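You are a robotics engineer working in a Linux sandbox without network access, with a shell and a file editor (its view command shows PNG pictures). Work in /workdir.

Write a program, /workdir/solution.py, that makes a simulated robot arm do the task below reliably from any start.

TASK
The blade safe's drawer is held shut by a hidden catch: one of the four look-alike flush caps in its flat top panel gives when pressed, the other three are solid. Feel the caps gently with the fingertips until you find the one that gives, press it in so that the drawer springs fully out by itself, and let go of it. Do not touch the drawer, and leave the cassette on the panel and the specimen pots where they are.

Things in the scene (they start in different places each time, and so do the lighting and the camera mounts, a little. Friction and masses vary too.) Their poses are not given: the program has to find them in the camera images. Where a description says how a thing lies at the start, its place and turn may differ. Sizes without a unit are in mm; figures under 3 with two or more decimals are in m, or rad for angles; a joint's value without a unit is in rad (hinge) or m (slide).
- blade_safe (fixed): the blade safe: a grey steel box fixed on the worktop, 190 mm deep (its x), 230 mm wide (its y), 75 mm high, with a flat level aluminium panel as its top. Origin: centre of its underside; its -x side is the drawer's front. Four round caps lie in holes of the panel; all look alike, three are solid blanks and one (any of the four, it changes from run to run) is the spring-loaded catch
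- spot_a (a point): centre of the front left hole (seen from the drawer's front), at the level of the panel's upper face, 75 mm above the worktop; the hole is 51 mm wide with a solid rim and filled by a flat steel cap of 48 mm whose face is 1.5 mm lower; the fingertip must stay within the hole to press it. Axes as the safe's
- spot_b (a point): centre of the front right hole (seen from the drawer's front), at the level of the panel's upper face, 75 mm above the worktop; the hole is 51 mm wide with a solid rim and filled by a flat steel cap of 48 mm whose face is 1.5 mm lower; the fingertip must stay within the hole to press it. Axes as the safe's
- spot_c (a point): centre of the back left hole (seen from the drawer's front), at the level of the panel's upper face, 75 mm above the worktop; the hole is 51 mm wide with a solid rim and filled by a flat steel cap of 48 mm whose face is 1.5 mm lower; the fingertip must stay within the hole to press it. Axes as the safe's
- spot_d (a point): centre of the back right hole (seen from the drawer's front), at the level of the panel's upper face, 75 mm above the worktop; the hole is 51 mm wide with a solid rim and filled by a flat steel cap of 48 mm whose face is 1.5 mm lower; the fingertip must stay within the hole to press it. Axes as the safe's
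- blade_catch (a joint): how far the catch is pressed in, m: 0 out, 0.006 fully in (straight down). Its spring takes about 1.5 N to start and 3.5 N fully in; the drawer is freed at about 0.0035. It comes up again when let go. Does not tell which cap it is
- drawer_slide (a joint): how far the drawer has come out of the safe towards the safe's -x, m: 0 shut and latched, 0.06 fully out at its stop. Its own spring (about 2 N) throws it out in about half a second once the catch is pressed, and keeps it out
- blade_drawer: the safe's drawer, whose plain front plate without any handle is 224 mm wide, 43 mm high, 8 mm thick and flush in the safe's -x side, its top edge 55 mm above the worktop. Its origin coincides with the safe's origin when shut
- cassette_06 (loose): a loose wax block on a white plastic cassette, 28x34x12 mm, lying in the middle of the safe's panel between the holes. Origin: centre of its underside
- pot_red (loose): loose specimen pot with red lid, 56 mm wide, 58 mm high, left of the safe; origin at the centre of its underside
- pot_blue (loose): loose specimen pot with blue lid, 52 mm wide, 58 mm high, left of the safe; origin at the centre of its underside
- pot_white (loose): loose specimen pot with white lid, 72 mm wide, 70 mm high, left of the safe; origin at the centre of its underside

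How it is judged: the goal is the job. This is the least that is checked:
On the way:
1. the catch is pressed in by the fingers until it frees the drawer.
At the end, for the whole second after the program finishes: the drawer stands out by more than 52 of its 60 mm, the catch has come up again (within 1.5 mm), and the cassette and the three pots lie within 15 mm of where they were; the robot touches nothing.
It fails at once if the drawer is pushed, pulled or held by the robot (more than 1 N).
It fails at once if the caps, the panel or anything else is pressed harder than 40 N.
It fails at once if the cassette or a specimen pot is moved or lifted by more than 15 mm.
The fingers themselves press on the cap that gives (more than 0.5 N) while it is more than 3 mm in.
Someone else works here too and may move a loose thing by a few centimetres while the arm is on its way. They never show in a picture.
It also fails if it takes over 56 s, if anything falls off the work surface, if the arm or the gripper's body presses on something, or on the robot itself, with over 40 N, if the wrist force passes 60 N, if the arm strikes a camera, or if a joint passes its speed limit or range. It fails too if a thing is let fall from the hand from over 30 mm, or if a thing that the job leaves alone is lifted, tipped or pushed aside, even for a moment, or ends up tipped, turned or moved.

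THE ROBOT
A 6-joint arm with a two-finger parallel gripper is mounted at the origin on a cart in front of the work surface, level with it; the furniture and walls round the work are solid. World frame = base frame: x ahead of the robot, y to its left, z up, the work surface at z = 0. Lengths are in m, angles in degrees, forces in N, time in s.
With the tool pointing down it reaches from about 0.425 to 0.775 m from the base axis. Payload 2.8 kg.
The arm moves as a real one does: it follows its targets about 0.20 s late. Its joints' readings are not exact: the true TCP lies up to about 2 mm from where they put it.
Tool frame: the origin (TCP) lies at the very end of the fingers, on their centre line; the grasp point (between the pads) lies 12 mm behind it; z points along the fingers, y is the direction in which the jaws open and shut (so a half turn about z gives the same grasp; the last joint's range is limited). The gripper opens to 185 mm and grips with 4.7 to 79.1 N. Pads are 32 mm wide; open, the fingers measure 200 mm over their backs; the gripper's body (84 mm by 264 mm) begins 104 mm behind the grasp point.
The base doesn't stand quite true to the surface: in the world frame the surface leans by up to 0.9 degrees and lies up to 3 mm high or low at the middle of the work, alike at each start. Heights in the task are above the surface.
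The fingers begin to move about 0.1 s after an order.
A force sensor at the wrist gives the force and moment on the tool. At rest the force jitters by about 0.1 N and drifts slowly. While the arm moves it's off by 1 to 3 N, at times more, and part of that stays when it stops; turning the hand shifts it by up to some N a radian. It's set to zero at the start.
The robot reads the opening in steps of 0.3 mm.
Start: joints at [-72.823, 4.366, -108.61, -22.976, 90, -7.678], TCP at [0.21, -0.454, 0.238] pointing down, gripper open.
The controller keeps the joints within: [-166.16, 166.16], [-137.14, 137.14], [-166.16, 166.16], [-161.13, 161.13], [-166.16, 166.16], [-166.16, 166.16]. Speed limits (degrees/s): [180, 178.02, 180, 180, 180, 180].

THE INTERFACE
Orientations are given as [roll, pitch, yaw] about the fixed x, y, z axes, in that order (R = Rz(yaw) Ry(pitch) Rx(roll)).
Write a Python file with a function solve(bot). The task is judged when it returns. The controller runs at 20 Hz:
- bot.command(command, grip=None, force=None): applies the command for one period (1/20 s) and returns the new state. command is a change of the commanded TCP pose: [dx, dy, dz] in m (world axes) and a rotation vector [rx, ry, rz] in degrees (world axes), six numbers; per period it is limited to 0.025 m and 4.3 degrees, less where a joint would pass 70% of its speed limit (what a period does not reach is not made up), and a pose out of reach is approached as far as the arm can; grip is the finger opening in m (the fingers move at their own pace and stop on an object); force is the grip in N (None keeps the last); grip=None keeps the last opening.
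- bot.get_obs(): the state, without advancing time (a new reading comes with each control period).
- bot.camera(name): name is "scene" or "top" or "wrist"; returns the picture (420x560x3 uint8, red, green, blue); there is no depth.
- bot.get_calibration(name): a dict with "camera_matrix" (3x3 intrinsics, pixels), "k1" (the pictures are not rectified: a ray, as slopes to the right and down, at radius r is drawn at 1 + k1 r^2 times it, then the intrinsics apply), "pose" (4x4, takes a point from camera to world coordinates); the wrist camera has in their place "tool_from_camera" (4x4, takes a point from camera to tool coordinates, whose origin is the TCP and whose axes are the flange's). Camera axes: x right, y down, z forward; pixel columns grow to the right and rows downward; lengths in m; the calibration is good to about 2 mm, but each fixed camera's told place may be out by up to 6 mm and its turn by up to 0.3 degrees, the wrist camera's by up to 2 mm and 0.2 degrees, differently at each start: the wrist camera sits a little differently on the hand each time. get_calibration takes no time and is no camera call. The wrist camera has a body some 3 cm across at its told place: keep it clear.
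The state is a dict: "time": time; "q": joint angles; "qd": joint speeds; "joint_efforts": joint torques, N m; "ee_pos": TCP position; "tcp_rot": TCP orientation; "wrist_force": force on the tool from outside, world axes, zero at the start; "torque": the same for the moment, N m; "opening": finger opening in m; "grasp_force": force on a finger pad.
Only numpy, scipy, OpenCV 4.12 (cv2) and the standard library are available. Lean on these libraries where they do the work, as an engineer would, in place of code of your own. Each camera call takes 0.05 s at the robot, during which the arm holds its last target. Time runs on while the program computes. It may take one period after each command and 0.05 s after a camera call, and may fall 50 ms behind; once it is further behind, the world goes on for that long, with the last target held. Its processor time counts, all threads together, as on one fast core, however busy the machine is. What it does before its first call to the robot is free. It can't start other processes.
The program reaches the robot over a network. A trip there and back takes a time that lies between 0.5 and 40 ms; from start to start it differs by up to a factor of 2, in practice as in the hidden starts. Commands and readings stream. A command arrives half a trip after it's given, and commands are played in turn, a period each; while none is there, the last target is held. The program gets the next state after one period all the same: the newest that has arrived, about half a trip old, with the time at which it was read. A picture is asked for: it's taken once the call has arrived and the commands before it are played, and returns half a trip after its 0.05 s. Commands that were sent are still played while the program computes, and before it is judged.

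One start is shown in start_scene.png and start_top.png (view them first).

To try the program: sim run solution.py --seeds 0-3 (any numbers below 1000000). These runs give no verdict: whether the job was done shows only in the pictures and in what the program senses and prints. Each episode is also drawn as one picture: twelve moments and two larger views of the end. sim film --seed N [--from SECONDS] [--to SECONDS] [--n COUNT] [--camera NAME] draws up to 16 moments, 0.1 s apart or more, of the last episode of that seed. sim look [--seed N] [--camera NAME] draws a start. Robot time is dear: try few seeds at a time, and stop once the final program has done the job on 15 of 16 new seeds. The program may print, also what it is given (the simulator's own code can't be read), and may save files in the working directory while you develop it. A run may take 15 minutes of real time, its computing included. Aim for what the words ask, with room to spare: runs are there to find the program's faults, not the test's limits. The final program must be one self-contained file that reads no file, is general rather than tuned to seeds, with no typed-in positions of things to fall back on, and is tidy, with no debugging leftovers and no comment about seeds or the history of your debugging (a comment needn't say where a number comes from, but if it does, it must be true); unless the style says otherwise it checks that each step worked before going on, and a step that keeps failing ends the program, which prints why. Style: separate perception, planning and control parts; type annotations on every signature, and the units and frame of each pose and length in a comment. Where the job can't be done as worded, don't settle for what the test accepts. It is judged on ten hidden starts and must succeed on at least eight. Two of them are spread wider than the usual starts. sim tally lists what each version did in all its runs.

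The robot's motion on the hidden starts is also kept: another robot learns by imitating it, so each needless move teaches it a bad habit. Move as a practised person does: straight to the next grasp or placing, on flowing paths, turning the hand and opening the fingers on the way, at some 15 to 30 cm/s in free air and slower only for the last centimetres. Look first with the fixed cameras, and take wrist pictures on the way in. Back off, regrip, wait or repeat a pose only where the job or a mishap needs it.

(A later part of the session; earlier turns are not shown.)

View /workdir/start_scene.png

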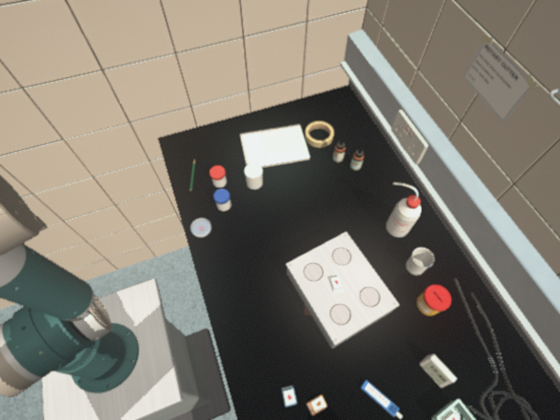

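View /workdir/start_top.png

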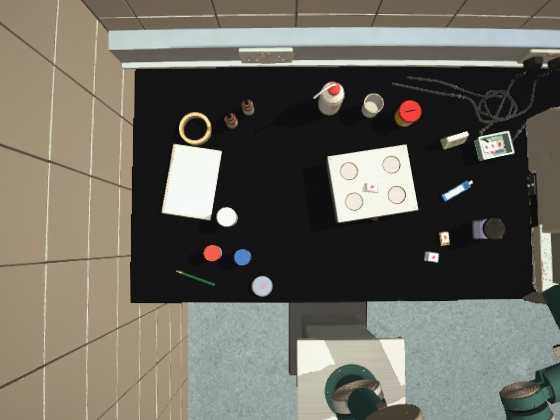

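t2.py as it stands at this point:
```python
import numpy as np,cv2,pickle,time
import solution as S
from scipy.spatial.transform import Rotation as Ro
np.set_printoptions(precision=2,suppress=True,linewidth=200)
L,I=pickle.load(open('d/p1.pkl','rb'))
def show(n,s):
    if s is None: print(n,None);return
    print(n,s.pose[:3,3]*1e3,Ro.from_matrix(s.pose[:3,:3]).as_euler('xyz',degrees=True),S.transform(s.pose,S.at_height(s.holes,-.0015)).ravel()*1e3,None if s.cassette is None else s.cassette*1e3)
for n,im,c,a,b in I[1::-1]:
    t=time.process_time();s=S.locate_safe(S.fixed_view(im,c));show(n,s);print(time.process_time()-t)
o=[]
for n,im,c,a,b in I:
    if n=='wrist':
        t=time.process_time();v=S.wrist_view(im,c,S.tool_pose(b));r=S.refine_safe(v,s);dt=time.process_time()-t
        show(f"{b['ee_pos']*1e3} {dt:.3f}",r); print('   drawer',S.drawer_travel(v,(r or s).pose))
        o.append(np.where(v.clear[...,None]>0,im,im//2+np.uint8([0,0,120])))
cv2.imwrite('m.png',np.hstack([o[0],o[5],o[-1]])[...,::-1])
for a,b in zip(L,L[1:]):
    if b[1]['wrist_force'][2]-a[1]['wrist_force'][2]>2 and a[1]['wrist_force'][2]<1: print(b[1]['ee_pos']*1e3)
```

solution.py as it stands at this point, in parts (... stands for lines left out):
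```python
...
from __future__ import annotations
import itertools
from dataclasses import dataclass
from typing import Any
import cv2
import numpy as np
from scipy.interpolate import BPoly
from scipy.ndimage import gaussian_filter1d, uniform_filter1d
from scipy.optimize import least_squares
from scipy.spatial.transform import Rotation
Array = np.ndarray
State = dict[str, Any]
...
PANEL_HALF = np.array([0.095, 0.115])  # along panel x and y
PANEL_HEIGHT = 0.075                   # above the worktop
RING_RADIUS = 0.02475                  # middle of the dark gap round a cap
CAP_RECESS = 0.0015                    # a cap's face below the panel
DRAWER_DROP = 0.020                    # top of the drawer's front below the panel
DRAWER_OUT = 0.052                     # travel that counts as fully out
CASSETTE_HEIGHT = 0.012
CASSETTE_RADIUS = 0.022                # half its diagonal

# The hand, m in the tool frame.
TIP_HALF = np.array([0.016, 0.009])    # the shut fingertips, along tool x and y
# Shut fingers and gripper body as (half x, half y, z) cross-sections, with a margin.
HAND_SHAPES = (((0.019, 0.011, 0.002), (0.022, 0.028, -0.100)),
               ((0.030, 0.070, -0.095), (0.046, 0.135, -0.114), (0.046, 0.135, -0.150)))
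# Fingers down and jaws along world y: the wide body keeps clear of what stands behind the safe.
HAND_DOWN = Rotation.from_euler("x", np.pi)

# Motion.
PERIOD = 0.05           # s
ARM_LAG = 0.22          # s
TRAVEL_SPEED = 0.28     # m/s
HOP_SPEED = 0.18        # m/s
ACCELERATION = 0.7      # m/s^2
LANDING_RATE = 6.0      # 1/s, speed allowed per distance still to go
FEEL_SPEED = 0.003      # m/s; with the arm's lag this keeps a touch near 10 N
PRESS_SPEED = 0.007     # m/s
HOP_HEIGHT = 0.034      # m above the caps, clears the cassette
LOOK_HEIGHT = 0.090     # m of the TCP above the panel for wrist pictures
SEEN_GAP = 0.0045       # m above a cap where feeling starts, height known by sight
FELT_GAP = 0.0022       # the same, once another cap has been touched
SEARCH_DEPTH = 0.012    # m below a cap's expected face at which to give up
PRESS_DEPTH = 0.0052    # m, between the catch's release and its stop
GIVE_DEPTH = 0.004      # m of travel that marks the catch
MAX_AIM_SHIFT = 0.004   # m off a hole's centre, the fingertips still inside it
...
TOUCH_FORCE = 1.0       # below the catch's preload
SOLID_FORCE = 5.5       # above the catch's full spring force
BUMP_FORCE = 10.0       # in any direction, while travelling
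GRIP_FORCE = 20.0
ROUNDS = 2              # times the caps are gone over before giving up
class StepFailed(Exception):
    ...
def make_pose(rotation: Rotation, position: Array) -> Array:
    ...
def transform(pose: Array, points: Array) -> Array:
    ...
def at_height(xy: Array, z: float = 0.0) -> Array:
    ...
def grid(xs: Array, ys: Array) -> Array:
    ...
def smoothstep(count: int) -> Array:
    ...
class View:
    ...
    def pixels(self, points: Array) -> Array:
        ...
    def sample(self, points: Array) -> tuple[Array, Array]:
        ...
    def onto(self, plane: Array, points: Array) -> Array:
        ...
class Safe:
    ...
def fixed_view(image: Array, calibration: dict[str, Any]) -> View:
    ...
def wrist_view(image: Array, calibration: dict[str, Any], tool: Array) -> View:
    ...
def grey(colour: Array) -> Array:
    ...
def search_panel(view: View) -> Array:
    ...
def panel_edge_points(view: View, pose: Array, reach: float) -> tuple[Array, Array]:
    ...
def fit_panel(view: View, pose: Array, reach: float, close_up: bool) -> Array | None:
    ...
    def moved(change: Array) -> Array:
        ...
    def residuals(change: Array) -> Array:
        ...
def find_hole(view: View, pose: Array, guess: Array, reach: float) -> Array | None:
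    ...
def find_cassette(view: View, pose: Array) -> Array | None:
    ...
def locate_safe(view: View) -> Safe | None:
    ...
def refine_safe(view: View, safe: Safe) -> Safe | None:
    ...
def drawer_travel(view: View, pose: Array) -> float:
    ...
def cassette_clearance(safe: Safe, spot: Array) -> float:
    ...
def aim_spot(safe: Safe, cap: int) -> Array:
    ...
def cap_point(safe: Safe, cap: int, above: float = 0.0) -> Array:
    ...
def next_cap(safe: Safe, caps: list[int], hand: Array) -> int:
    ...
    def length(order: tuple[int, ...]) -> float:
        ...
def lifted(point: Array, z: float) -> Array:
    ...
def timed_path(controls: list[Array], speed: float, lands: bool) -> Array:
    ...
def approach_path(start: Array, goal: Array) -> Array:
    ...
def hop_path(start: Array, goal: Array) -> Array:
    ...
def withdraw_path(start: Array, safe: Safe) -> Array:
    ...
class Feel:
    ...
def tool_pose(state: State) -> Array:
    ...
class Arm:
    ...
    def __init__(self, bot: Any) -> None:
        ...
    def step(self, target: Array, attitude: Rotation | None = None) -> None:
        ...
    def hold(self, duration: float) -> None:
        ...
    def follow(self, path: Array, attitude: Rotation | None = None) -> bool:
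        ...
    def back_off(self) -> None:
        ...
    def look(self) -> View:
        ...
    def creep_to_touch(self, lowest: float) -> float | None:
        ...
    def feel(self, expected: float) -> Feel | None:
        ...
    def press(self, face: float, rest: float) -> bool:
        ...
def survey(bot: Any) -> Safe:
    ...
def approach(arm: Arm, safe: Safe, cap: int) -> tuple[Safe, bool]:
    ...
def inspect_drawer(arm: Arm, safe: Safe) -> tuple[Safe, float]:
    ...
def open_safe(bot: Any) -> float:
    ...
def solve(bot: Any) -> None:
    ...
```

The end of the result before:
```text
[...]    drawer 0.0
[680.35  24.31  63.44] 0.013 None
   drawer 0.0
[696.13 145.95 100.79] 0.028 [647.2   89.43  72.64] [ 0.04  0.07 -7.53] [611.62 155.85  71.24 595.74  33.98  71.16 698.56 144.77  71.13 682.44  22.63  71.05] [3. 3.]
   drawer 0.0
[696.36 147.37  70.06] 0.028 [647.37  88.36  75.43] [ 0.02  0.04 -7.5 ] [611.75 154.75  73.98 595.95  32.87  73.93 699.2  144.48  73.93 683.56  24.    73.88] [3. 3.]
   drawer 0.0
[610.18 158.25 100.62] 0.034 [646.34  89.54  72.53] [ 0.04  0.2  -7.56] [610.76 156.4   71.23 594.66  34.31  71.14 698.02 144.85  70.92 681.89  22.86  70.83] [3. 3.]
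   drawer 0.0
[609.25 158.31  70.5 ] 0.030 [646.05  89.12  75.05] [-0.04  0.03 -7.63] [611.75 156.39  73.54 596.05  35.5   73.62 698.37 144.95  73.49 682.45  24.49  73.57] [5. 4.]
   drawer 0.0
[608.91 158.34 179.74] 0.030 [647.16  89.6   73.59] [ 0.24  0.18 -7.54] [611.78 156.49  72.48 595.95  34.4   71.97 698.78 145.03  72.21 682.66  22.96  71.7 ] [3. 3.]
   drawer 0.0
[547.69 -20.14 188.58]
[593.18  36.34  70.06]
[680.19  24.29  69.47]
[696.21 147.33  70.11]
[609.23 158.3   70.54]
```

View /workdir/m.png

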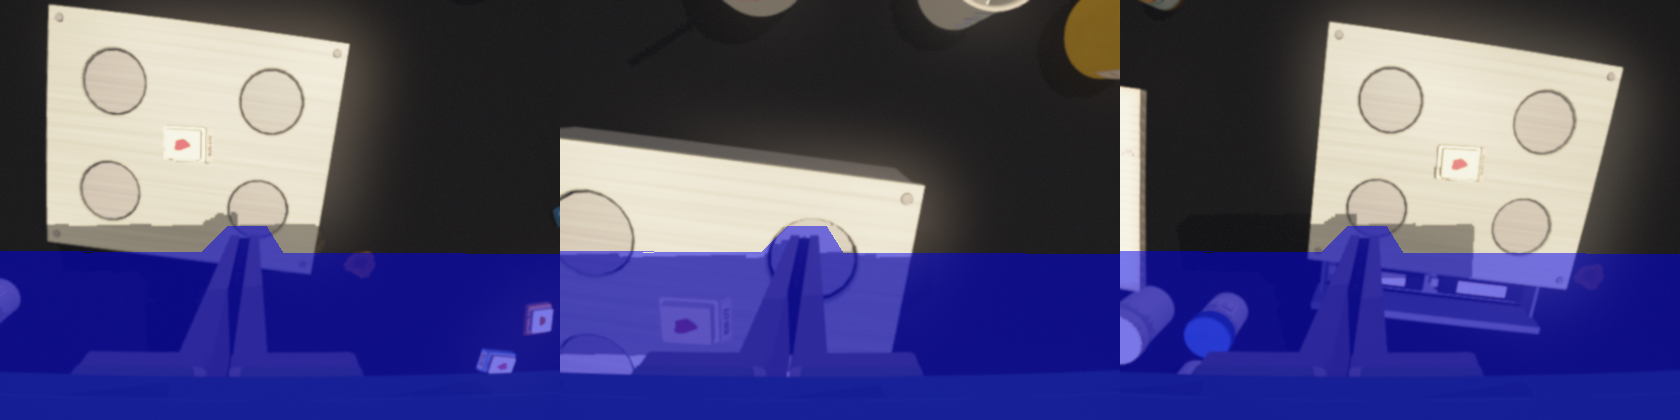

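```bash
cd /workdir; python3 - <<'E'
s=open('solution.py').read()
a=s.index('# Shut fingers and gripper body');b=s.index('# Fingers down')
s=s[:a]+'''# What the wrist camera sees of the shut fingers and of the body: (half x, half y, z) sections.
HAND_SHAPES = (((0.019, 0.009, 0.002), (0.019, 0.020, -0.116)),
               ((0.024, 0.100, -0.116),))
'''+s[b:]
open('solution.py','w').write(s)
E
python3 t2.py
```

View /workdir/m.png

```text
scene [647.46  87.34  75.14] [ 0.   -0.   -7.72] [611.64 153.33  73.64 595.05  30.97  73.64 698.06 141.71  73.64 681.59  19.39  73.64] None
0.08293772499999985
top [641.45  96.14  75.03] [-0.   -0.   -7.83] [606.21 162.74  73.53 589.71  40.96  73.53 692.81 151.24  73.53 676.1   29.23  73.53] [3. 3.]
0.06323379900000003
[593.12  36.12 180.6 ] 0.021 [646.4   89.18  73.83] [ 0.22  0.25 -7.52] [611.44 155.34  72.75 594.99  33.55  72.28 697.99 144.01  72.37 681.91  22.04  71.91] [3. 3.]
   drawer 0.0
[593.43  36.32 101.03] 0.021 [645.87  89.23  73.18] [ 0.1  -0.03 -7.45] [611.05 155.52  71.77 594.58  33.55  71.54 697.74 143.93  71.82 681.65  21.96  71.59] [3. 3.]
   drawer 0.0
[593.19  36.34 100.52] 0.022 [645.96  89.21  73.42] [ 0.17 -0.06 -7.47] [611.16 155.43  72.05 594.67  33.55  71.69 697.79 143.82  72.15 681.7   21.95  71.79] [3. 3.]
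   drawer 0.0
[593.23  36.32  70.02] 0.024 [647.13  89.64  75.23] [ 0.05 -0.02 -7.46] [611.47 154.72  73.76 595.07  33.53  73.65 697.53 143.14  73.8  681.53  21.96  73.68] [3. 1.]
   drawer 0.0
[679.55  25.91 101.49] 0.024 [647.32  88.91  75.82] [-0.01  0.02 -7.57] [612.5  153.03  74.32 595.84  33.49  74.34 699.39 141.39  74.29 682.85  21.08  74.32] [5. 1.]
   drawer 0.0
[680.35  24.31  63.44] 0.020 [646.95  89.35  75.31] [ 0.04 -0.07 -7.51] [611.34 155.74  73.8  595.52  33.87  73.71 698.97 142.6   73.91 683.59  22.22  73.82] [5. 1.]
   drawer 0.0
[696.13 145.95 100.79] 0.028 [647.19  89.44  72.7 ] [ 0.01  0.15 -7.53] [611.6  155.85  71.33 595.74  33.98  71.31 698.65 144.77  71.1  683.13  22.93  71.08] [3. 3.]
   drawer 0.0
[696.36 147.37  70.06] 0.029 [647.03  89.16  72.45] [-0.02  0.06 -7.49] [611.39 155.54  70.98 595.62  33.66  71.02 698.46 144.58  70.89 683.07  22.63  70.93] [3. 3.]
   drawer 0.0
[610.18 158.25 100.62] 0.030 [646.34  89.52  72.56] [ 0.06  0.24 -7.55] [610.87 156.42  71.3  595.31  34.39  71.18 698.02 144.85  70.94 681.88  22.85  70.81] [3. 3.]
   drawer 0.0
[609.25 158.31  70.5 ] 0.030 [646.75  89.58  72.74] [ 0.    0.12 -7.58] [611.26 156.49  71.33 595.95  34.63  71.32 698.47 144.9   71.15 682.37  23.    71.15] [3. 3.]
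   drawer 0.0
[608.91 158.34 179.74] 0.023 [647.17  89.58  73.56] [ 0.25  0.14 -7.52] [611.8  156.51  72.44 595.98  34.38  71.89 698.78 145.03  72.23 682.66  22.94  71.68] [3. 3.]
   drawer 0.0
[547.69 -20.14 188.58]
[593.18  36.34  70.06]
[680.19  24.29  69.47]
[696.21 147.33  70.11]
[609.23 158.3   70.54]
```

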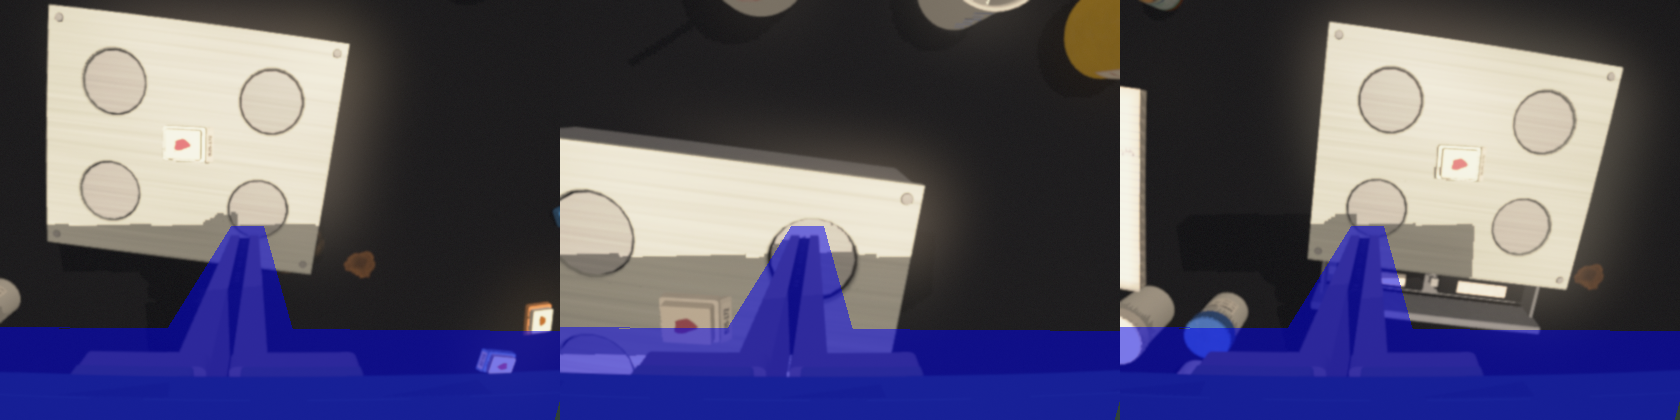

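```bash
cd /workdir; sed -i 's/((0.024, 0.100, -0.116),))/((0.021, 0.100, -0.116),))/' solution.py
cat > wrap.txt <<'E'

import pickle, time
_solve = solve
class _Bot:
    def __init__(s,b): s.b=b; s.L=[]; s.I=[]; s.p=np.array(b.get_obs()['ee_pos']); s.E=[]
    def command(s,c,grip=None,force=None):
        o=s.b.command(c,grip=grip,force=force); s.p=s.p+c[:3]; s.L.append((s.p,o)); return o
    def get_obs(s): return s.b.get_obs()
    def get_calibration(s,n): return s.b.get_calibration(n)
    def camera(s,n):
        a=s.b.get_obs(); im=s.b.camera(n); s.I.append((n,im,s.b.get_calibration(n),a,s.b.get_obs())); return im
_feel=Arm.feel
def _f(self,e):
    t=self.state['time']; r=_feel(self,e); print(f"feel t={t:.2f}-{self.state['time']:.2f} exp={e*1e3:.1f}", r and f"face={r.face*1e3:.1f} gave={r.gave}", np.round(self.state['ee_pos']*1e3,1)); return r
Arm.feel=_f
def solve(bot):
    b=_Bot(bot)
    try: _solve(b)
    finally:
        n=f'/workdir/d/r_{int(time.time()*1000)}.pkl'; print(n); pickle.dump((b.L,b.I),open(n,'wb'))
E
cat solution.py wrap.txt > dev.py; sim run dev.py --seeds 2-4
```

```text
seed 2: ran (12.0 s, 0.07 s of it while the program computed)
  peaks (forces smoothed over 0.04 s; joint_speed as a share of its limit): {'wrist_N': 18.96, 'joint_speed': 0.31}
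  printed:
    feel t=3.40-4.95 exp=68.9 face=70.4 gave=False [481.5  -8.1  70.4]
    feel t=6.54-9.09 exp=70.2 face=70.0 gave=True [568.6 -14.9  64.3]
    drawer is out by 59 mm
    /workdir/d/r_1799216471114.pkl
seed 3: ran (16.29 s, 0.05 s of it while the program computed)
  peaks (forces smoothed over 0.04 s; joint_speed as a share of its limit): {'wrist_N': 14.04, 'joint_speed': 0.25}
  printed:
    feel t=3.34-6.29 exp=72.6 face=69.8 gave=False [569.  -49.7  69.8]
    feel t=7.87-9.42 exp=69.8 face=69.6 gave=False [650.  -15.5  69.6]
    feel t=11.15-13.40 exp=70.1 face=70.3 gave=True [601.2  97.7  65.2]
    drawer is out by 58 mm
    /workdir/d/r_1799216474937.pkl
seed 4: ran (8.95 s, 0.05 s of it while the program computed)
  peaks (forces smoothed over 0.04 s; joint_speed as a share of its limit): {'wrist_N': 4.16, 'joint_speed': 0.28}
  printed:
    feel t=3.35-6.40 exp=69.9 face=70.0 gave=True [535.7 -28.8  64.9]
    drawer is out by 59 mm
    /workdir/d/r_1799216466105.pkl
seed 2 drawn, picture: /workdir/pics/film_5_2.png
seed 3 drawn, picture: /workdir/pics/film_5_3.png
seed 4 drawn, picture: /workdir/pics/film_5_4.png
3 run
```

View /workdir/pics/film_5_3.png

```bash
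cd /workdir; cat > an.py <<'E'
import numpy as np,cv2,pickle,sys
import solution as S
from scipy.spatial.transform import Rotation as Ro
np.set_printoptions(precision=1,suppress=True,linewidth=200)
def show(n,s):
    if s is None: print(n,None);return
    print(n,s.pose[:3,3]*1e3,Ro.from_matrix(s.pose[:3,:3]).as_euler('xyz',degrees=True),S.transform(s.pose,S.at_height(s.holes,-.0015)).ravel()*1e3,None if s.cassette is None else s.cassette*1e3)
o=[]
for f in sys.argv[1:]:
    L,I=pickle.load(open(f,'rb')); print(f)
    row=[]
    for n,im,c,a,b in I:
        if n!='wrist': s=S.locate_safe(S.fixed_view(im,c));show(n,s);continue
        fs=(0,.5,1) if not row else (1,)
        for k in fs:
            T=S.tool_pose(b);T[:3,3]=a['ee_pos']+k*(b['ee_pos']-a['ee_pos'])
            r=S.refine_safe(S.wrist_view(im,c,T),s); show(f"{a['time']:.3f}+{b['time']-a['time']:.3f} k={k} d={(b['ee_pos']-a['ee_pos'])*1e3}",r)
        s=r or s; row.append(im)
    o.append(np.hstack([row[0],row[len(row)//2],row[-1]]))
cv2.imwrite('m.png',np.vstack(o)[...,::-1])
E
python3 an.py d/r_*; python3 - <<'E'
import pickle,numpy as np
np.set_printoptions(precision=1,suppress=True,linewidth=200)
L,I=pickle.load(open('/workdir/d/r_1799216471114.pkl','rb'))
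for p,o in L[40:]: print(f"{o['time']:.3f}",p*1e3,o['ee_pos']*1e3,o['wrist_force'])
E
```

View /workdir/m.png

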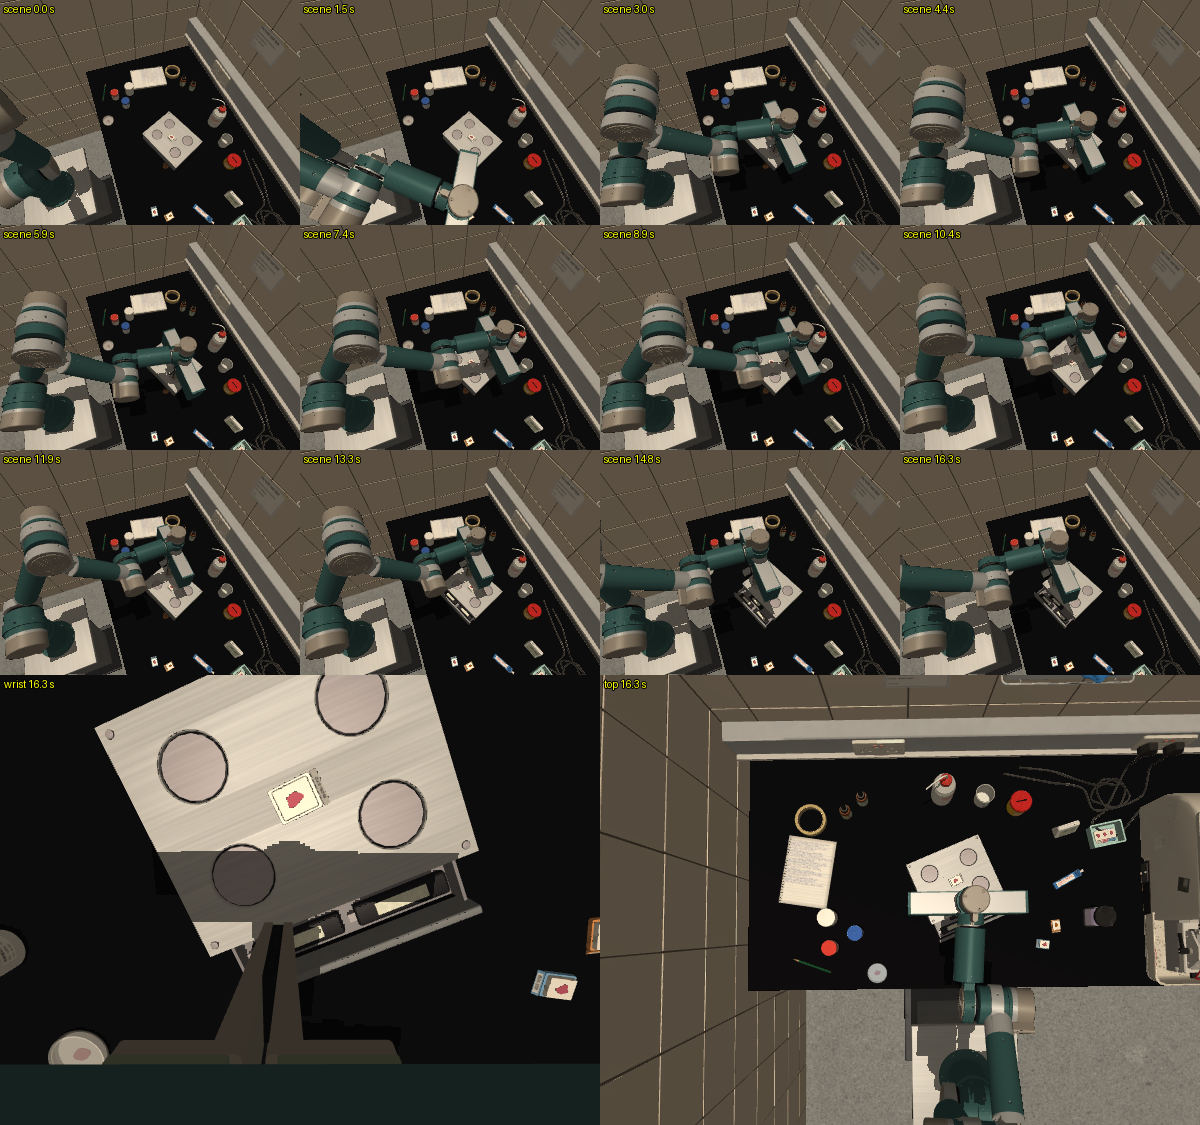

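```text
d/r_1799216466105.pkl
top [599.    1.6  75. ] [  0.    0.  -35.2] [598.5  77.   73.5 527.5 -23.3  73.5 670.1  26.8  73.5 598.9 -73.4  73.5] [4. 1.]
2.467+0.083 k=0 d=[  5.5   7.4 -20.2] [604.2  -4.7  79.4] [  0.1   0.2 -34.2] [602.9  70.5  78.2 533.4 -31.2  77.9 675.5  21.3  77.9 605.9 -80.3  77.6] [4. 1.]
2.467+0.083 k=0.5 d=[  5.5   7.4 -20.2] [607.   -1.   69.3] [  0.1   0.2 -34.2] [605.7  74.2  68.1 536.1 -27.5  67.8 678.3  25.   67.8 608.6 -76.6  67.5] [4. 1.]
2.467+0.083 k=1 d=[  5.5   7.4 -20.2] [609.6   2.5  59.7] [  0.3  -0.  -34.4] [608.4  77.7  58.6 538.9 -23.8  57.8 680.9  28.5  58.6 611.4 -72.9  57.9] [5. 1.]
7.550+0.083 k=1 d=[-0.2  1.1  1. ] [607.3  -1.1  72.3] [  0.2   0.1 -34.6] [606.8  74.1  71.1 536.5 -27.   70.7 678.9  24.4  71.  608.4 -76.6  70.6] [5. 1.]
d/r_1799216471114.pkl
top [535.8  52.4  75. ] [-0.  -0.  -5.5] [497.7 118.3  73.5 486.   -4.3  73.5 585.3 110.   73.5 573.5 -12.8  73.5] [-7.  3.]
2.450+0.100 k=0 d=[  6.4  10.8 -23.7] [526.8  45.1  82.3] [ 0.   0.2 -4.7] [488.7 109.8  80.9 478.1 -13.   80.9 575.5 102.7  80.7 565.5 -19.9  80.6] [-7.  3.]
2.450+0.100 k=0.5 d=[  6.4  10.8 -23.7] [530.   50.5  70.4] [ 0.   0.2 -4.7] [491.9 115.2  69.  481.3  -7.6  68.9 578.7 108.1  68.8 568.7 -14.5  68.7] [-7.  3.]
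2.450+0.100 k=1 d=[  6.4  10.8 -23.7] [533.   55.   59.5] [ 0.1 -0.2 -4.9] [495.2 120.2  58.  484.7  -2.3  57.7 581.8 112.9  58.3 571.9  -9.2  58. ] [-7.  3.]
4.950+0.092 k=1 d=[ 0. -0.  0.] [522.6  47.7  61.1] [ 0.1 -0.2 -5.2] [485.2 113.1  59.6 478.   -7.4  59.4 571.7 105.3  59.9 568.7 -15.5  59.7] [-3. 10.]
10.592+0.092 k=1 d=[-1.4  0.3 -0. ] [529.9  49.7  73.3] [ 0.1 -0.  -5.3] [492.5 115.2  71.9 480.9  -7.5  71.7 579.4 107.   71.9 575.9 -13.6  71.7] [-7.  3.]
d/r_1799216474937.pkl
top [585.1  21.9  75.1] [-0.  -0.  22.3] [521.   62.   73.6 568.3 -52.   73.6 602.2  95.6  73.6 649.3 -18.6  73.6] [-5.  1.]
2.467+0.075 k=0 d=[  6.9   6.2 -16.8] [582.5  22.9  79.9] [ 0.2 -0.  23.1] [518.6  61.9  78.6 566.6 -51.3  78.2 598.8  96.1  78.6 646.9 -17.1  78.2] [-5.  1.]
2.467+0.075 k=0.5 d=[  6.9   6.2 -16.8] [585.9  26.   71.5] [ 0.2 -0.  23.1] [522.1  65.   70.2 570.  -48.2  69.8 602.2  99.2  70.2 650.4 -14.   69.8] [-5.  1.]
2.467+0.075 k=1 d=[  6.9   6.2 -16.8] [589.4  29.   63.1] [ 0.2 -0.  23. ] [525.5  68.   61.8 573.4 -45.1  61.4 605.7 102.3  61.8 653.8 -10.9  61.4] [-5.  1.]
6.292+0.075 k=1 d=[0. 0. 0.] [586.   25.2  73.6] [ 0.3  0.  22.5] [521.7  64.9  72.4 569.1 -48.8  71.9 602.9  99.1  72.4 650.1 -15.4  71.9] [-5.  2.]
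9.417+0.083 k=1 d=[ 0. -0. -0.] [600.1  40.5 278.5] [ 0.2 -0.1 23.4] [535.2  79.1 277.1 584.4 -33.7 276.7 615.8 114.7 277.2 664.9   1.  276.8] [-5.  2.]
14.900+0.083 k=1 d=[-1.3 -1.1 -0.1] None
2.200 [474.4 -23.2 191.8] [442.9 -72.3 220.9] [-0.2  2.2 -0.1]
2.250 [478.6 -16.3 180.7] [450.  -61.2 217. ] [-0.7  0.9  0.9]
2.300 [481.7 -11.4 168.1] [456.9 -50.6 211.9] [0.5 1.8 0.2]
2.350 [483.6  -8.2 154.7] [464.2 -40.9 206.4] [0.1 2.6 0.5]
2.400 [484.8  -6.3 141. ] [471.6 -32.4 200. ] [-0.2  2.4  2. ]
2.450 [485.4  -5.2 127.7] [477.2 -25.  191. ] [0.3 2.  1.4]
2.600 [485.6  -4.8 115.5] [484.2 -10.8 154.6] [ 0.7  2.1 -1.2]
2.650 [485.2  -5.  105.3] [483.8  -8.4 144.3] [-0.4  2.2 -2.9]
2.700 [484.5  -5.4  97.2] [484.7  -7.  137.5] [-0.6  1.5 -0.5]
2.750 [483.6  -6.   90.9] [486.4  -6.3 131.7] [0.2 2.1 0.4]
2.800 [482.8  -6.6  86. ] [487.4  -5.9 124.5] [-0.2  1.5 -0. ]
2.850 [482.   -7.1  82.2] [487.1  -5.8 116.3] [-0.3  1.8 -0. ]
2.900 [481.5  -7.5  79.5] [486.2  -5.7 108.1] [-0.6  1.9 -0.8]
2.950 [481.3  -7.6  77.6] [485.2  -5.5 100.9] [-0.3  1.  -0.5]
3.000 [481.3  -7.6  76.4] [484.2  -5.3  95. ] [-0.   1.1 -0.4]
3.050 [481.3  -7.6  75.5] [483.4  -5.2  90.3] [-0.2  0.8 -0.4]
3.100 [481.3  -7.6  74.9] [482.9  -5.2  86.7] [-0.2  1.5 -0.7]
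3.150 [481.3  -7.6  74.4] [482.7  -5.1  84.1] [0.1 1.4 0. ]
3.200 [481.3  -7.6  74. ] [482.6  -5.3  82. ] [-0.4  1.3  0. ]
3.250 [481.3  -7.6  73.7] [482.5  -5.7  80.2] [-0.3  1.2 -0. ]
3.300 [481.3  -7.6  73.5] [482.3  -6.1  78.8] [0.  1.1 0. ]
3.350 [481.3  -7.6  73.4] [482.2  -6.6  77.6] [0.2 1.  0.2]
3.400 [481.3  -7.6  73.4] [482.   -7.   76.7] [-0.1  1.3 -0. ]
3.450 [481.3  -7.6  73.3] [482.   -7.3  76.1] [-0.3  1.4 -0. ]
3.500 [481.3  -7.6  73.1] [481.8  -7.5  75.5] [-0.1  1.2  0.1]
3.550 [481.3  -7.6  73. ] [481.8  -7.7  75.2] [-0.   1.2  0.2]
3.600 [481.3  -7.6  72.8] [481.7  -7.9  74.9] [-0.1  1.3  0.3]
3.650 [481.3  -7.6  72.7] [481.7  -8.   74.7] [-0.1  1.1  0.1]
3.700 [481.3  -7.6  72.5] [481.6  -8.   74.4] [-0.2  1.2  0.2]
3.750 [481.3  -7.6  72.4] [481.6  -8.1  74.2] [-0.3  1.4  0.3]
3.800 [481.3  -7.6  72.2] [481.6  -8.1  73.9] [-0.1  1.4  0.4]
3.850 [481.3  -7.6  72.1] [481.5  -8.1  73.7] [-0.2  1.4  0.4]
3.900 [481.3  -7.6  71.9] [481.5  -8.1  73.5] [-0.2  1.3  0.3]
3.950 [481.3  -7.6  71.8] [481.5  -8.2  73.3] [-0.1  1.4  0.3]
4.000 [481.3  -7.6  71.6] [481.5  -8.1  73.2] [-0.1  1.5  0.2]
4.050 [481.3  -7.6  71.5] [481.5  -8.1  73. ] [0.1 1.2 0.2]
4.100 [481.3  -7.6  71.3] [481.5  -8.1  72.8] [-0.   1.2  0.1]
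4.150 [481.3  -7.6  71.2] [481.4  -8.1  72.7] [-0.2  1.4  0.2]
4.200 [481.3  -7.6  71. ] [481.4  -8.2  72.5] [-0.2  1.3  0.3]
4.250 [481.3  -7.6  70.9] [481.5  -8.1  72.4] [-0.1  1.3  0.1]
4.300 [481.3  -7.6  70.7] [481.4  -8.1  72.2] [0.  1.2 0.2]
4.350 [481.3  -7.6  70.6] [481.4  -8.1  72.1] [-0.1  1.3  0.2]
4.400 [481.3  -7.6  70.4] [481.4  -8.2  71.9] [-0.   1.4  0.1]
4.450 [481.3  -7.6  70.3] [481.5  -8.1  71.8] [0.  1.5 0.3]
4.500 [481.3  -7.6  70.1] [481.4  -8.1  71.6] [-0.   1.6  0.4]
4.550 [481.3  -7.6  70. ] [481.4  -8.1  71.5] [0.1 1.4 0.2]
4.600 [481.3  -7.6  69.8] [481.4  -8.1  71.3] [0.  1.4 0.3]
4.650 [481.3  -7.6  69.7] [481.4  -8.1  71.1] [0.1 1.3 0.2]
4.700 [481.3  -7.6  69.5] [481.4  -8.1  71. ] [-0.1  1.3  0.4]
4.750 [481.3  -7.6  69.4] [481.4  -8.1  70.8] [-0.1  1.4  0.2]
4.800 [481.3  -7.6  69.2] [481.4  -8.1  70.7] [0.  1.4 0.2]
4.850 [481.3  -7.6  69.1] [481.5  -8.1  70.6] [0.1 1.4 0.1]
4.900 [481.3  -7.6  68.9] [481.5  -8.1  70.4] [-1.3  1.5  2.5]
4.950 [481.3  -7.6  68.9] [481.5  -8.1  70.4] [-6.9  2.2 10. ]
5.092 [481.3  -7.6  69.4] [481.5  -8.2  70.4] [-10.7   2.6  15.4]
5.142 [481.3  -7.6  71.1] [481.5  -8.1  70.4] [-11.    2.5  16.1]
5.192 [481.4  -7.6  74.4] [481.5  -8.1  70.3] [-10.7   2.5  15.7]
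5.242 [481.7  -7.7  79.6] [481.5  -8.2  70.4] [-10.8   2.6  15.6]
5.292 [483.3  -7.8  86.2] [481.4  -8.1  70.4] [-1.9  1.7  6.1]
5.342 [487.2  -8.1  92.8] [480.2  -7.9  70.4] [1.  1.1 0.7]
5.392 [493.6  -8.6  98.1] [478.1  -7.6  71.1] [-1.3  1.9 -2. ]
5.442 [501.8  -9.2 101.3] [478.   -7.6  74.3] [-1.5  1.7 -1.1]
5.492 [510.5  -9.9 103. ] [480.2  -7.9  79.3] [-1.7  1.8 -0.6]
5.542 [519.4 -10.6 103.8] [484.4  -8.6  84.9] [-2.   1.5  0.6]
5.592 [528.4 -11.3 103.9] [490.2  -9.5  90.1] [-1.6  2.3  0.9]
5.642 [537.3 -12.  103.5] [497.2 -10.6  94.7] [-0.6  2.2  0.3]
5.692 [546.2 -12.7 102.2] [505.3 -11.9  98.8] [-0.1  1.6  0.7]
5.742 [554.6 -13.4  99.7] [513.7 -13.  101.4] [0.1 0.8 1.2]
5.792 [561.3 -13.9  95.8] [522.1 -13.9 102.6] [-0.1  1.7  0.3]
5.842 [565.7 -14.3  91.1] [530.6 -14.8 102.7] [-0.3  1.4  1. ]
5.892 [567.6 -14.4  86.5] [539.1 -15.5 101.8] [0.5 0.5 0.8]
5.942 [568.3 -14.5  82.7] [546.9 -16.3 100. ] [0.3 0.8 0.5]
5.992 [568.6 -14.5  79.9] [553.5 -16.9  97.1] [1.2 1.3 0.9]
6.042 [568.6 -14.5  77.8] [557.6 -17.2  92.8] [0.7 1.7 1.1]
6.092 [568.7 -14.5  76.3] [559.9 -17.3  88.1] [-0.3  0.9 -0.4]
6.142 [568.7 -14.5  75.1] [561.9 -17.2  84.3] [-0.1  1.2 -0.5]
6.192 [568.7 -14.5  74.3] [563.5 -16.9  81.4] [-0.1  1.3 -0.4]
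6.242 [568.7 -14.5  73.7] [564.8 -16.6  79.3] [-0.1  1.1 -0.3]
6.292 [568.7 -14.5  73.2] [565.9 -16.2  77.8] [ 0.   1.2 -0.2]
6.342 [568.7 -14.5  72.9] [566.7 -15.9  76.7] [-0.1  1.6 -0.2]
6.392 [568.7 -14.5  72.6] [567.3 -15.6  75.8] [-0.2  1.4 -0.4]
6.442 [568.7 -14.5  72.4] [567.7 -15.4  75.2] [-0.1  1.5  0.1]
6.492 [568.7 -14.5  72.4] [568.1 -15.2  74.7] [-0.2  1.3  0.1]
6.542 [568.7 -14.5  72.4] [568.3 -15.1  74.3] [0.  1.2 0. ]
6.592 [568.7 -14.5  72.2] [568.5 -15.   74. ] [-0.3  1.3  0. ]
6.642 [568.7 -14.5  72.1] [568.6 -15.   73.7] [-0.4  1.3  0. ]
6.692 [568.7 -14.5  71.9] [568.7 -14.9  73.6] [-0.3  1.3 -0. ]
6.742 [568.7 -14.5  71.8] [568.7 -14.9  73.4] [-0.1  1.3  0.1]
6.792 [568.7 -14.5  71.6] [568.8 -14.9  73.3] [-0.   1.4  0. ]
6.842 [568.7 -14.5  71.5] [568.9 -15.   73.1] [-0.1  1.4  0.1]
6.892 [568.7 -14.5  71.3] [568.9 -15.   73. ] [0.  1.3 0.3]
6.942 [568.7 -14.5  71.2] [569.  -15.   72.9] [-0.1  1.4  0.1]
6.992 [568.7 -14.5  71. ] [569.  -15.   72.7] [-0.2  1.2  0.2]
7.042 [568.7 -14.5  70.9] [569.1 -15.   72.6] [-0.2  1.2  0.1]
7.092 [568.7 -14.5  70.7] [569.2 -15.   72.5] [-0.2  1.3  0. ]
7.142 [568.7 -14.5  70.6] [569.2 -15.   72.4] [0.  1.3 0.2]
7.192 [568.7 -14.5  70.4] [569.3 -15.   72.3] [-0.1  1.3  0.2]
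7.242 [568.7 -14.5  70.3] [569.4 -15.   72.2] [-0.3  1.2  0.2]
7.292 [568.7 -14.5  70.1] [569.4 -15.   72.1] [-0.4  1.2  0.3]
7.342 [568.7 -14.5  70. ] [569.5 -15.1  72. ] [-0.6  1.4  0. ]
7.392 [568.7 -14.5  69.8] [569.6 -15.   71.9] [-0.4  1.4  0.2]
7.442 [568.7 -14.5  69.7] [569.6 -15.1  71.8] [-0.3  1.3  0.2]
7.492 [568.7 -14.5  69.5] [569.7 -15.1  71.7] [-0.3  1.4  0.2]
7.542 [568.7 -14.5  69.4] [569.8 -15.1  71.6] [-0.3  1.4  0. ]
7.592 [568.7 -14.5  69.2] [569.9 -15.1  71.5] [-0.3  1.4  0.3]
7.642 [568.7 -14.5  69.1] [569.9 -15.1  71.4] [-0.2  1.3  0.1]
7.692 [568.7 -14.5  68.9] [570.  -15.1  71.3] [-0.4  1.3  0.2]
7.742 [568.7 -14.5  68.8] [570.1 -15.1  71.2] [-0.3  1.3  0. ]
7.792 [568.7 -14.5  68.6] [570.1 -15.1  71.1] [-0.3  1.5  0.1]
7.842 [568.7 -14.5  68.5] [570.1 -15.2  70.9] [-0.4  1.1  0. ]
7.892 [568.7 -14.5  68.3] [569.9 -15.1  70.6] [-0.3  1.   0. ]
7.942 [568.7 -14.5  68.2] [569.6 -15.   70.2] [-0.2  1.2  0. ]
7.992 [568.7 -14.5  68. ] [569.4 -15.   70. ] [-0.4  1.3  1.8]
8.042 [568.7 -14.5  68. ] [569.4 -15.   69.9] [-0.6  1.5  2.6]
8.092 [568.7 -14.5  68. ] [569.4 -15.   69.8] [-0.4  1.5  2.8]
8.142 [568.7 -14.5  68. ] [569.4 -15.   69.6] [0.2 1.4 2.7]
8.192 [568.7 -14.5  68. ] [569.4 -15.   69.5] [0.8 1.3 2.5]
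8.242 [568.7 -14.5  68. ] [569.4 -15.   69.5] [0.9 1.3 2.6]
8.292 [568.7 -14.5  67.7] [569.4 -15.   69.4] [1.4 1.3 2.6]
8.342 [568.7 -14.5  67.3] [569.4 -15.   69.4] [1.7 1.1 2.7]
8.392 [568.7 -14.5  66.9] [569.4 -15.   69.3] [2.  1.1 2.6]
8.442 [568.7 -14.5  66.6] [569.4 -15.   69.2] [2.4 0.9 2.7]
8.492 [568.7 -14.5  66.2] [569.4 -15.   69. ] [2.8 0.9 2.7]
8.542 [568.7 -14.5  65.9] [569.4 -15.   68.7] [3.1 1.  2.9]
8.592 [568.7 -14.5  65.5] [569.4 -15.   68.3] [3.4 0.9 2.8]
8.642 [568.7 -14.5  65.1] [569.3 -15.   67.9] [3.3 0.6 3.1]
8.692 [568.7 -14.5  64.8] [569.2 -15.   67.5] [3.2 0.8 3.2]
8.742 [568.7 -14.5  64.4] [569.2 -15.   67.2] [3.6 0.9 3.1]
8.792 [568.7 -14.5  64.1] [569.2 -15.   66.8] [3.6 0.8 3.7]
8.842 [568.7 -14.5  63.7] [569.  -15.   66.3] [2.1 0.9 2.6]
8.892 [568.7 -14.5  63.3] [568.7 -14.9  65.7] [2.3 1.1 2.4]
8.942 [568.7 -14.5  63.3] [568.6 -14.9  65.2] [2.6 1.  2.5]
8.992 [568.7 -14.5  63.3] [568.6 -14.9  64.8] [1.9 1.1 2.9]
9.042 [568.7 -14.5  63.3] [568.6 -14.9  64.5] [2.1 1.  2.9]
9.092 [568.7 -14.5  63.3] [568.6 -14.9  64.3] [1.8 1.  2.9]
9.142 [568.7 -14.5  63.8] [568.6 -14.9  64.1] [1.7 1.1 2.9]
9.192 [568.7 -14.5  65.4] [568.6 -14.9  64. ] [1.5 1.2 3. ]
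9.242 [568.7 -14.5  68.8] [568.6 -14.9  64. ] [1.3 1.2 3. ]
9.292 [568.6 -14.5  73.9] [568.6 -14.9  64. ] [1.3 1.1 3. ]
9.342 [568.3 -14.4  80.8] [568.6 -14.9  64.1] [2.1 1.2 2.7]
9.392 [567.4 -14.2  89. ] [567.7 -14.8  64.3] [3.3 0.7 2.3]
9.442 [565.3 -13.7  97.4] [565.8 -14.5  65.5] [2.5 1.  0.9]
9.492 [561.5 -12.8 105.3] [564.4 -14.3  69. ] [ 0.8  1.  -0.8]
9.542 [556.  -11.5 112.1] [563.7 -14.2  74.7] [ 0.4  1.  -1.5]
9.592 [549.3  -9.8 117.7] [563.  -14.1  81.6] [ 0.5  0.6 -0.8]
9.642 [541.9  -8.1 122.5] [561.5 -13.9  89.3] [ 0.3  0.  -0.9]
9.692 [534.1  -6.2 126.6] [560.2 -13.4  97.9] [ 1.3  0.6 -0.1]
9.742 [526.2  -4.3 130.5] [557.9 -12.7 106.4] [1.8 0.8 0.6]
9.792 [518.2  -2.4 134. ] [553.2 -11.4 113.4] [0.7 0.5 0.7]
9.842 [510.1  -0.5 137.4] [546.8  -9.9 118.8] [0.5 1.  0.4]
9.892 [501.9   1.5 140.8] [539.6  -8.2 123.5] [ 0.3  1.1 -0. ]
9.942 [493.8   3.4 144. ] [532.1  -6.3 127.7] [-0.   0.6 -0.3]
9.992 [485.6   5.4 147.2] [524.3  -4.5 131.7] [-0.4  1.7  0.9]
10.042 [477.4   7.4 150.4] [516.4  -2.6 135.4] [-0.1  1.7  0.7]
10.092 [469.7   9.2 153.4] [508.4  -0.6 139. ] [0.5 0.9 0.6]
10.142 [462.8  10.8 156. ] [500.3   1.3 142.4] [-0.   1.4 -0.2]
10.192 [457.5  12.1 158. ] [492.2   3.3 145.7] [-0.6  0.8 -0. ]
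10.242 [453.9  13.  159.4] [484.3   5.2 148.9] [-0.8  0.6  0.4]
10.292 [451.9  13.5 160.2] [476.9   7.  152. ] [-0.2  0.8 -0.1]
10.342 [451.1  13.7 160.5] [470.2   8.6 154.7] [-0.7  1.5  0.5]
10.392 [451.   13.7 160.5] [464.7   9.9 157. ] [-1.2  1.6  0.4]
10.442 [451.   13.7 160.5] [460.4  11.  158.8] [-0.8  1.5  0.4]
10.492 [451.   13.7 160.5] [457.3  11.7 159.9] [-1.   1.4  0.2]
10.542 [451.   13.7 160.5] [455.2  12.2 160.5] [-0.5  1.5  0.1]
10.592 [451.   13.7 160.5] [453.8  12.5 160.8] [-0.4  1.4  0.2]
```

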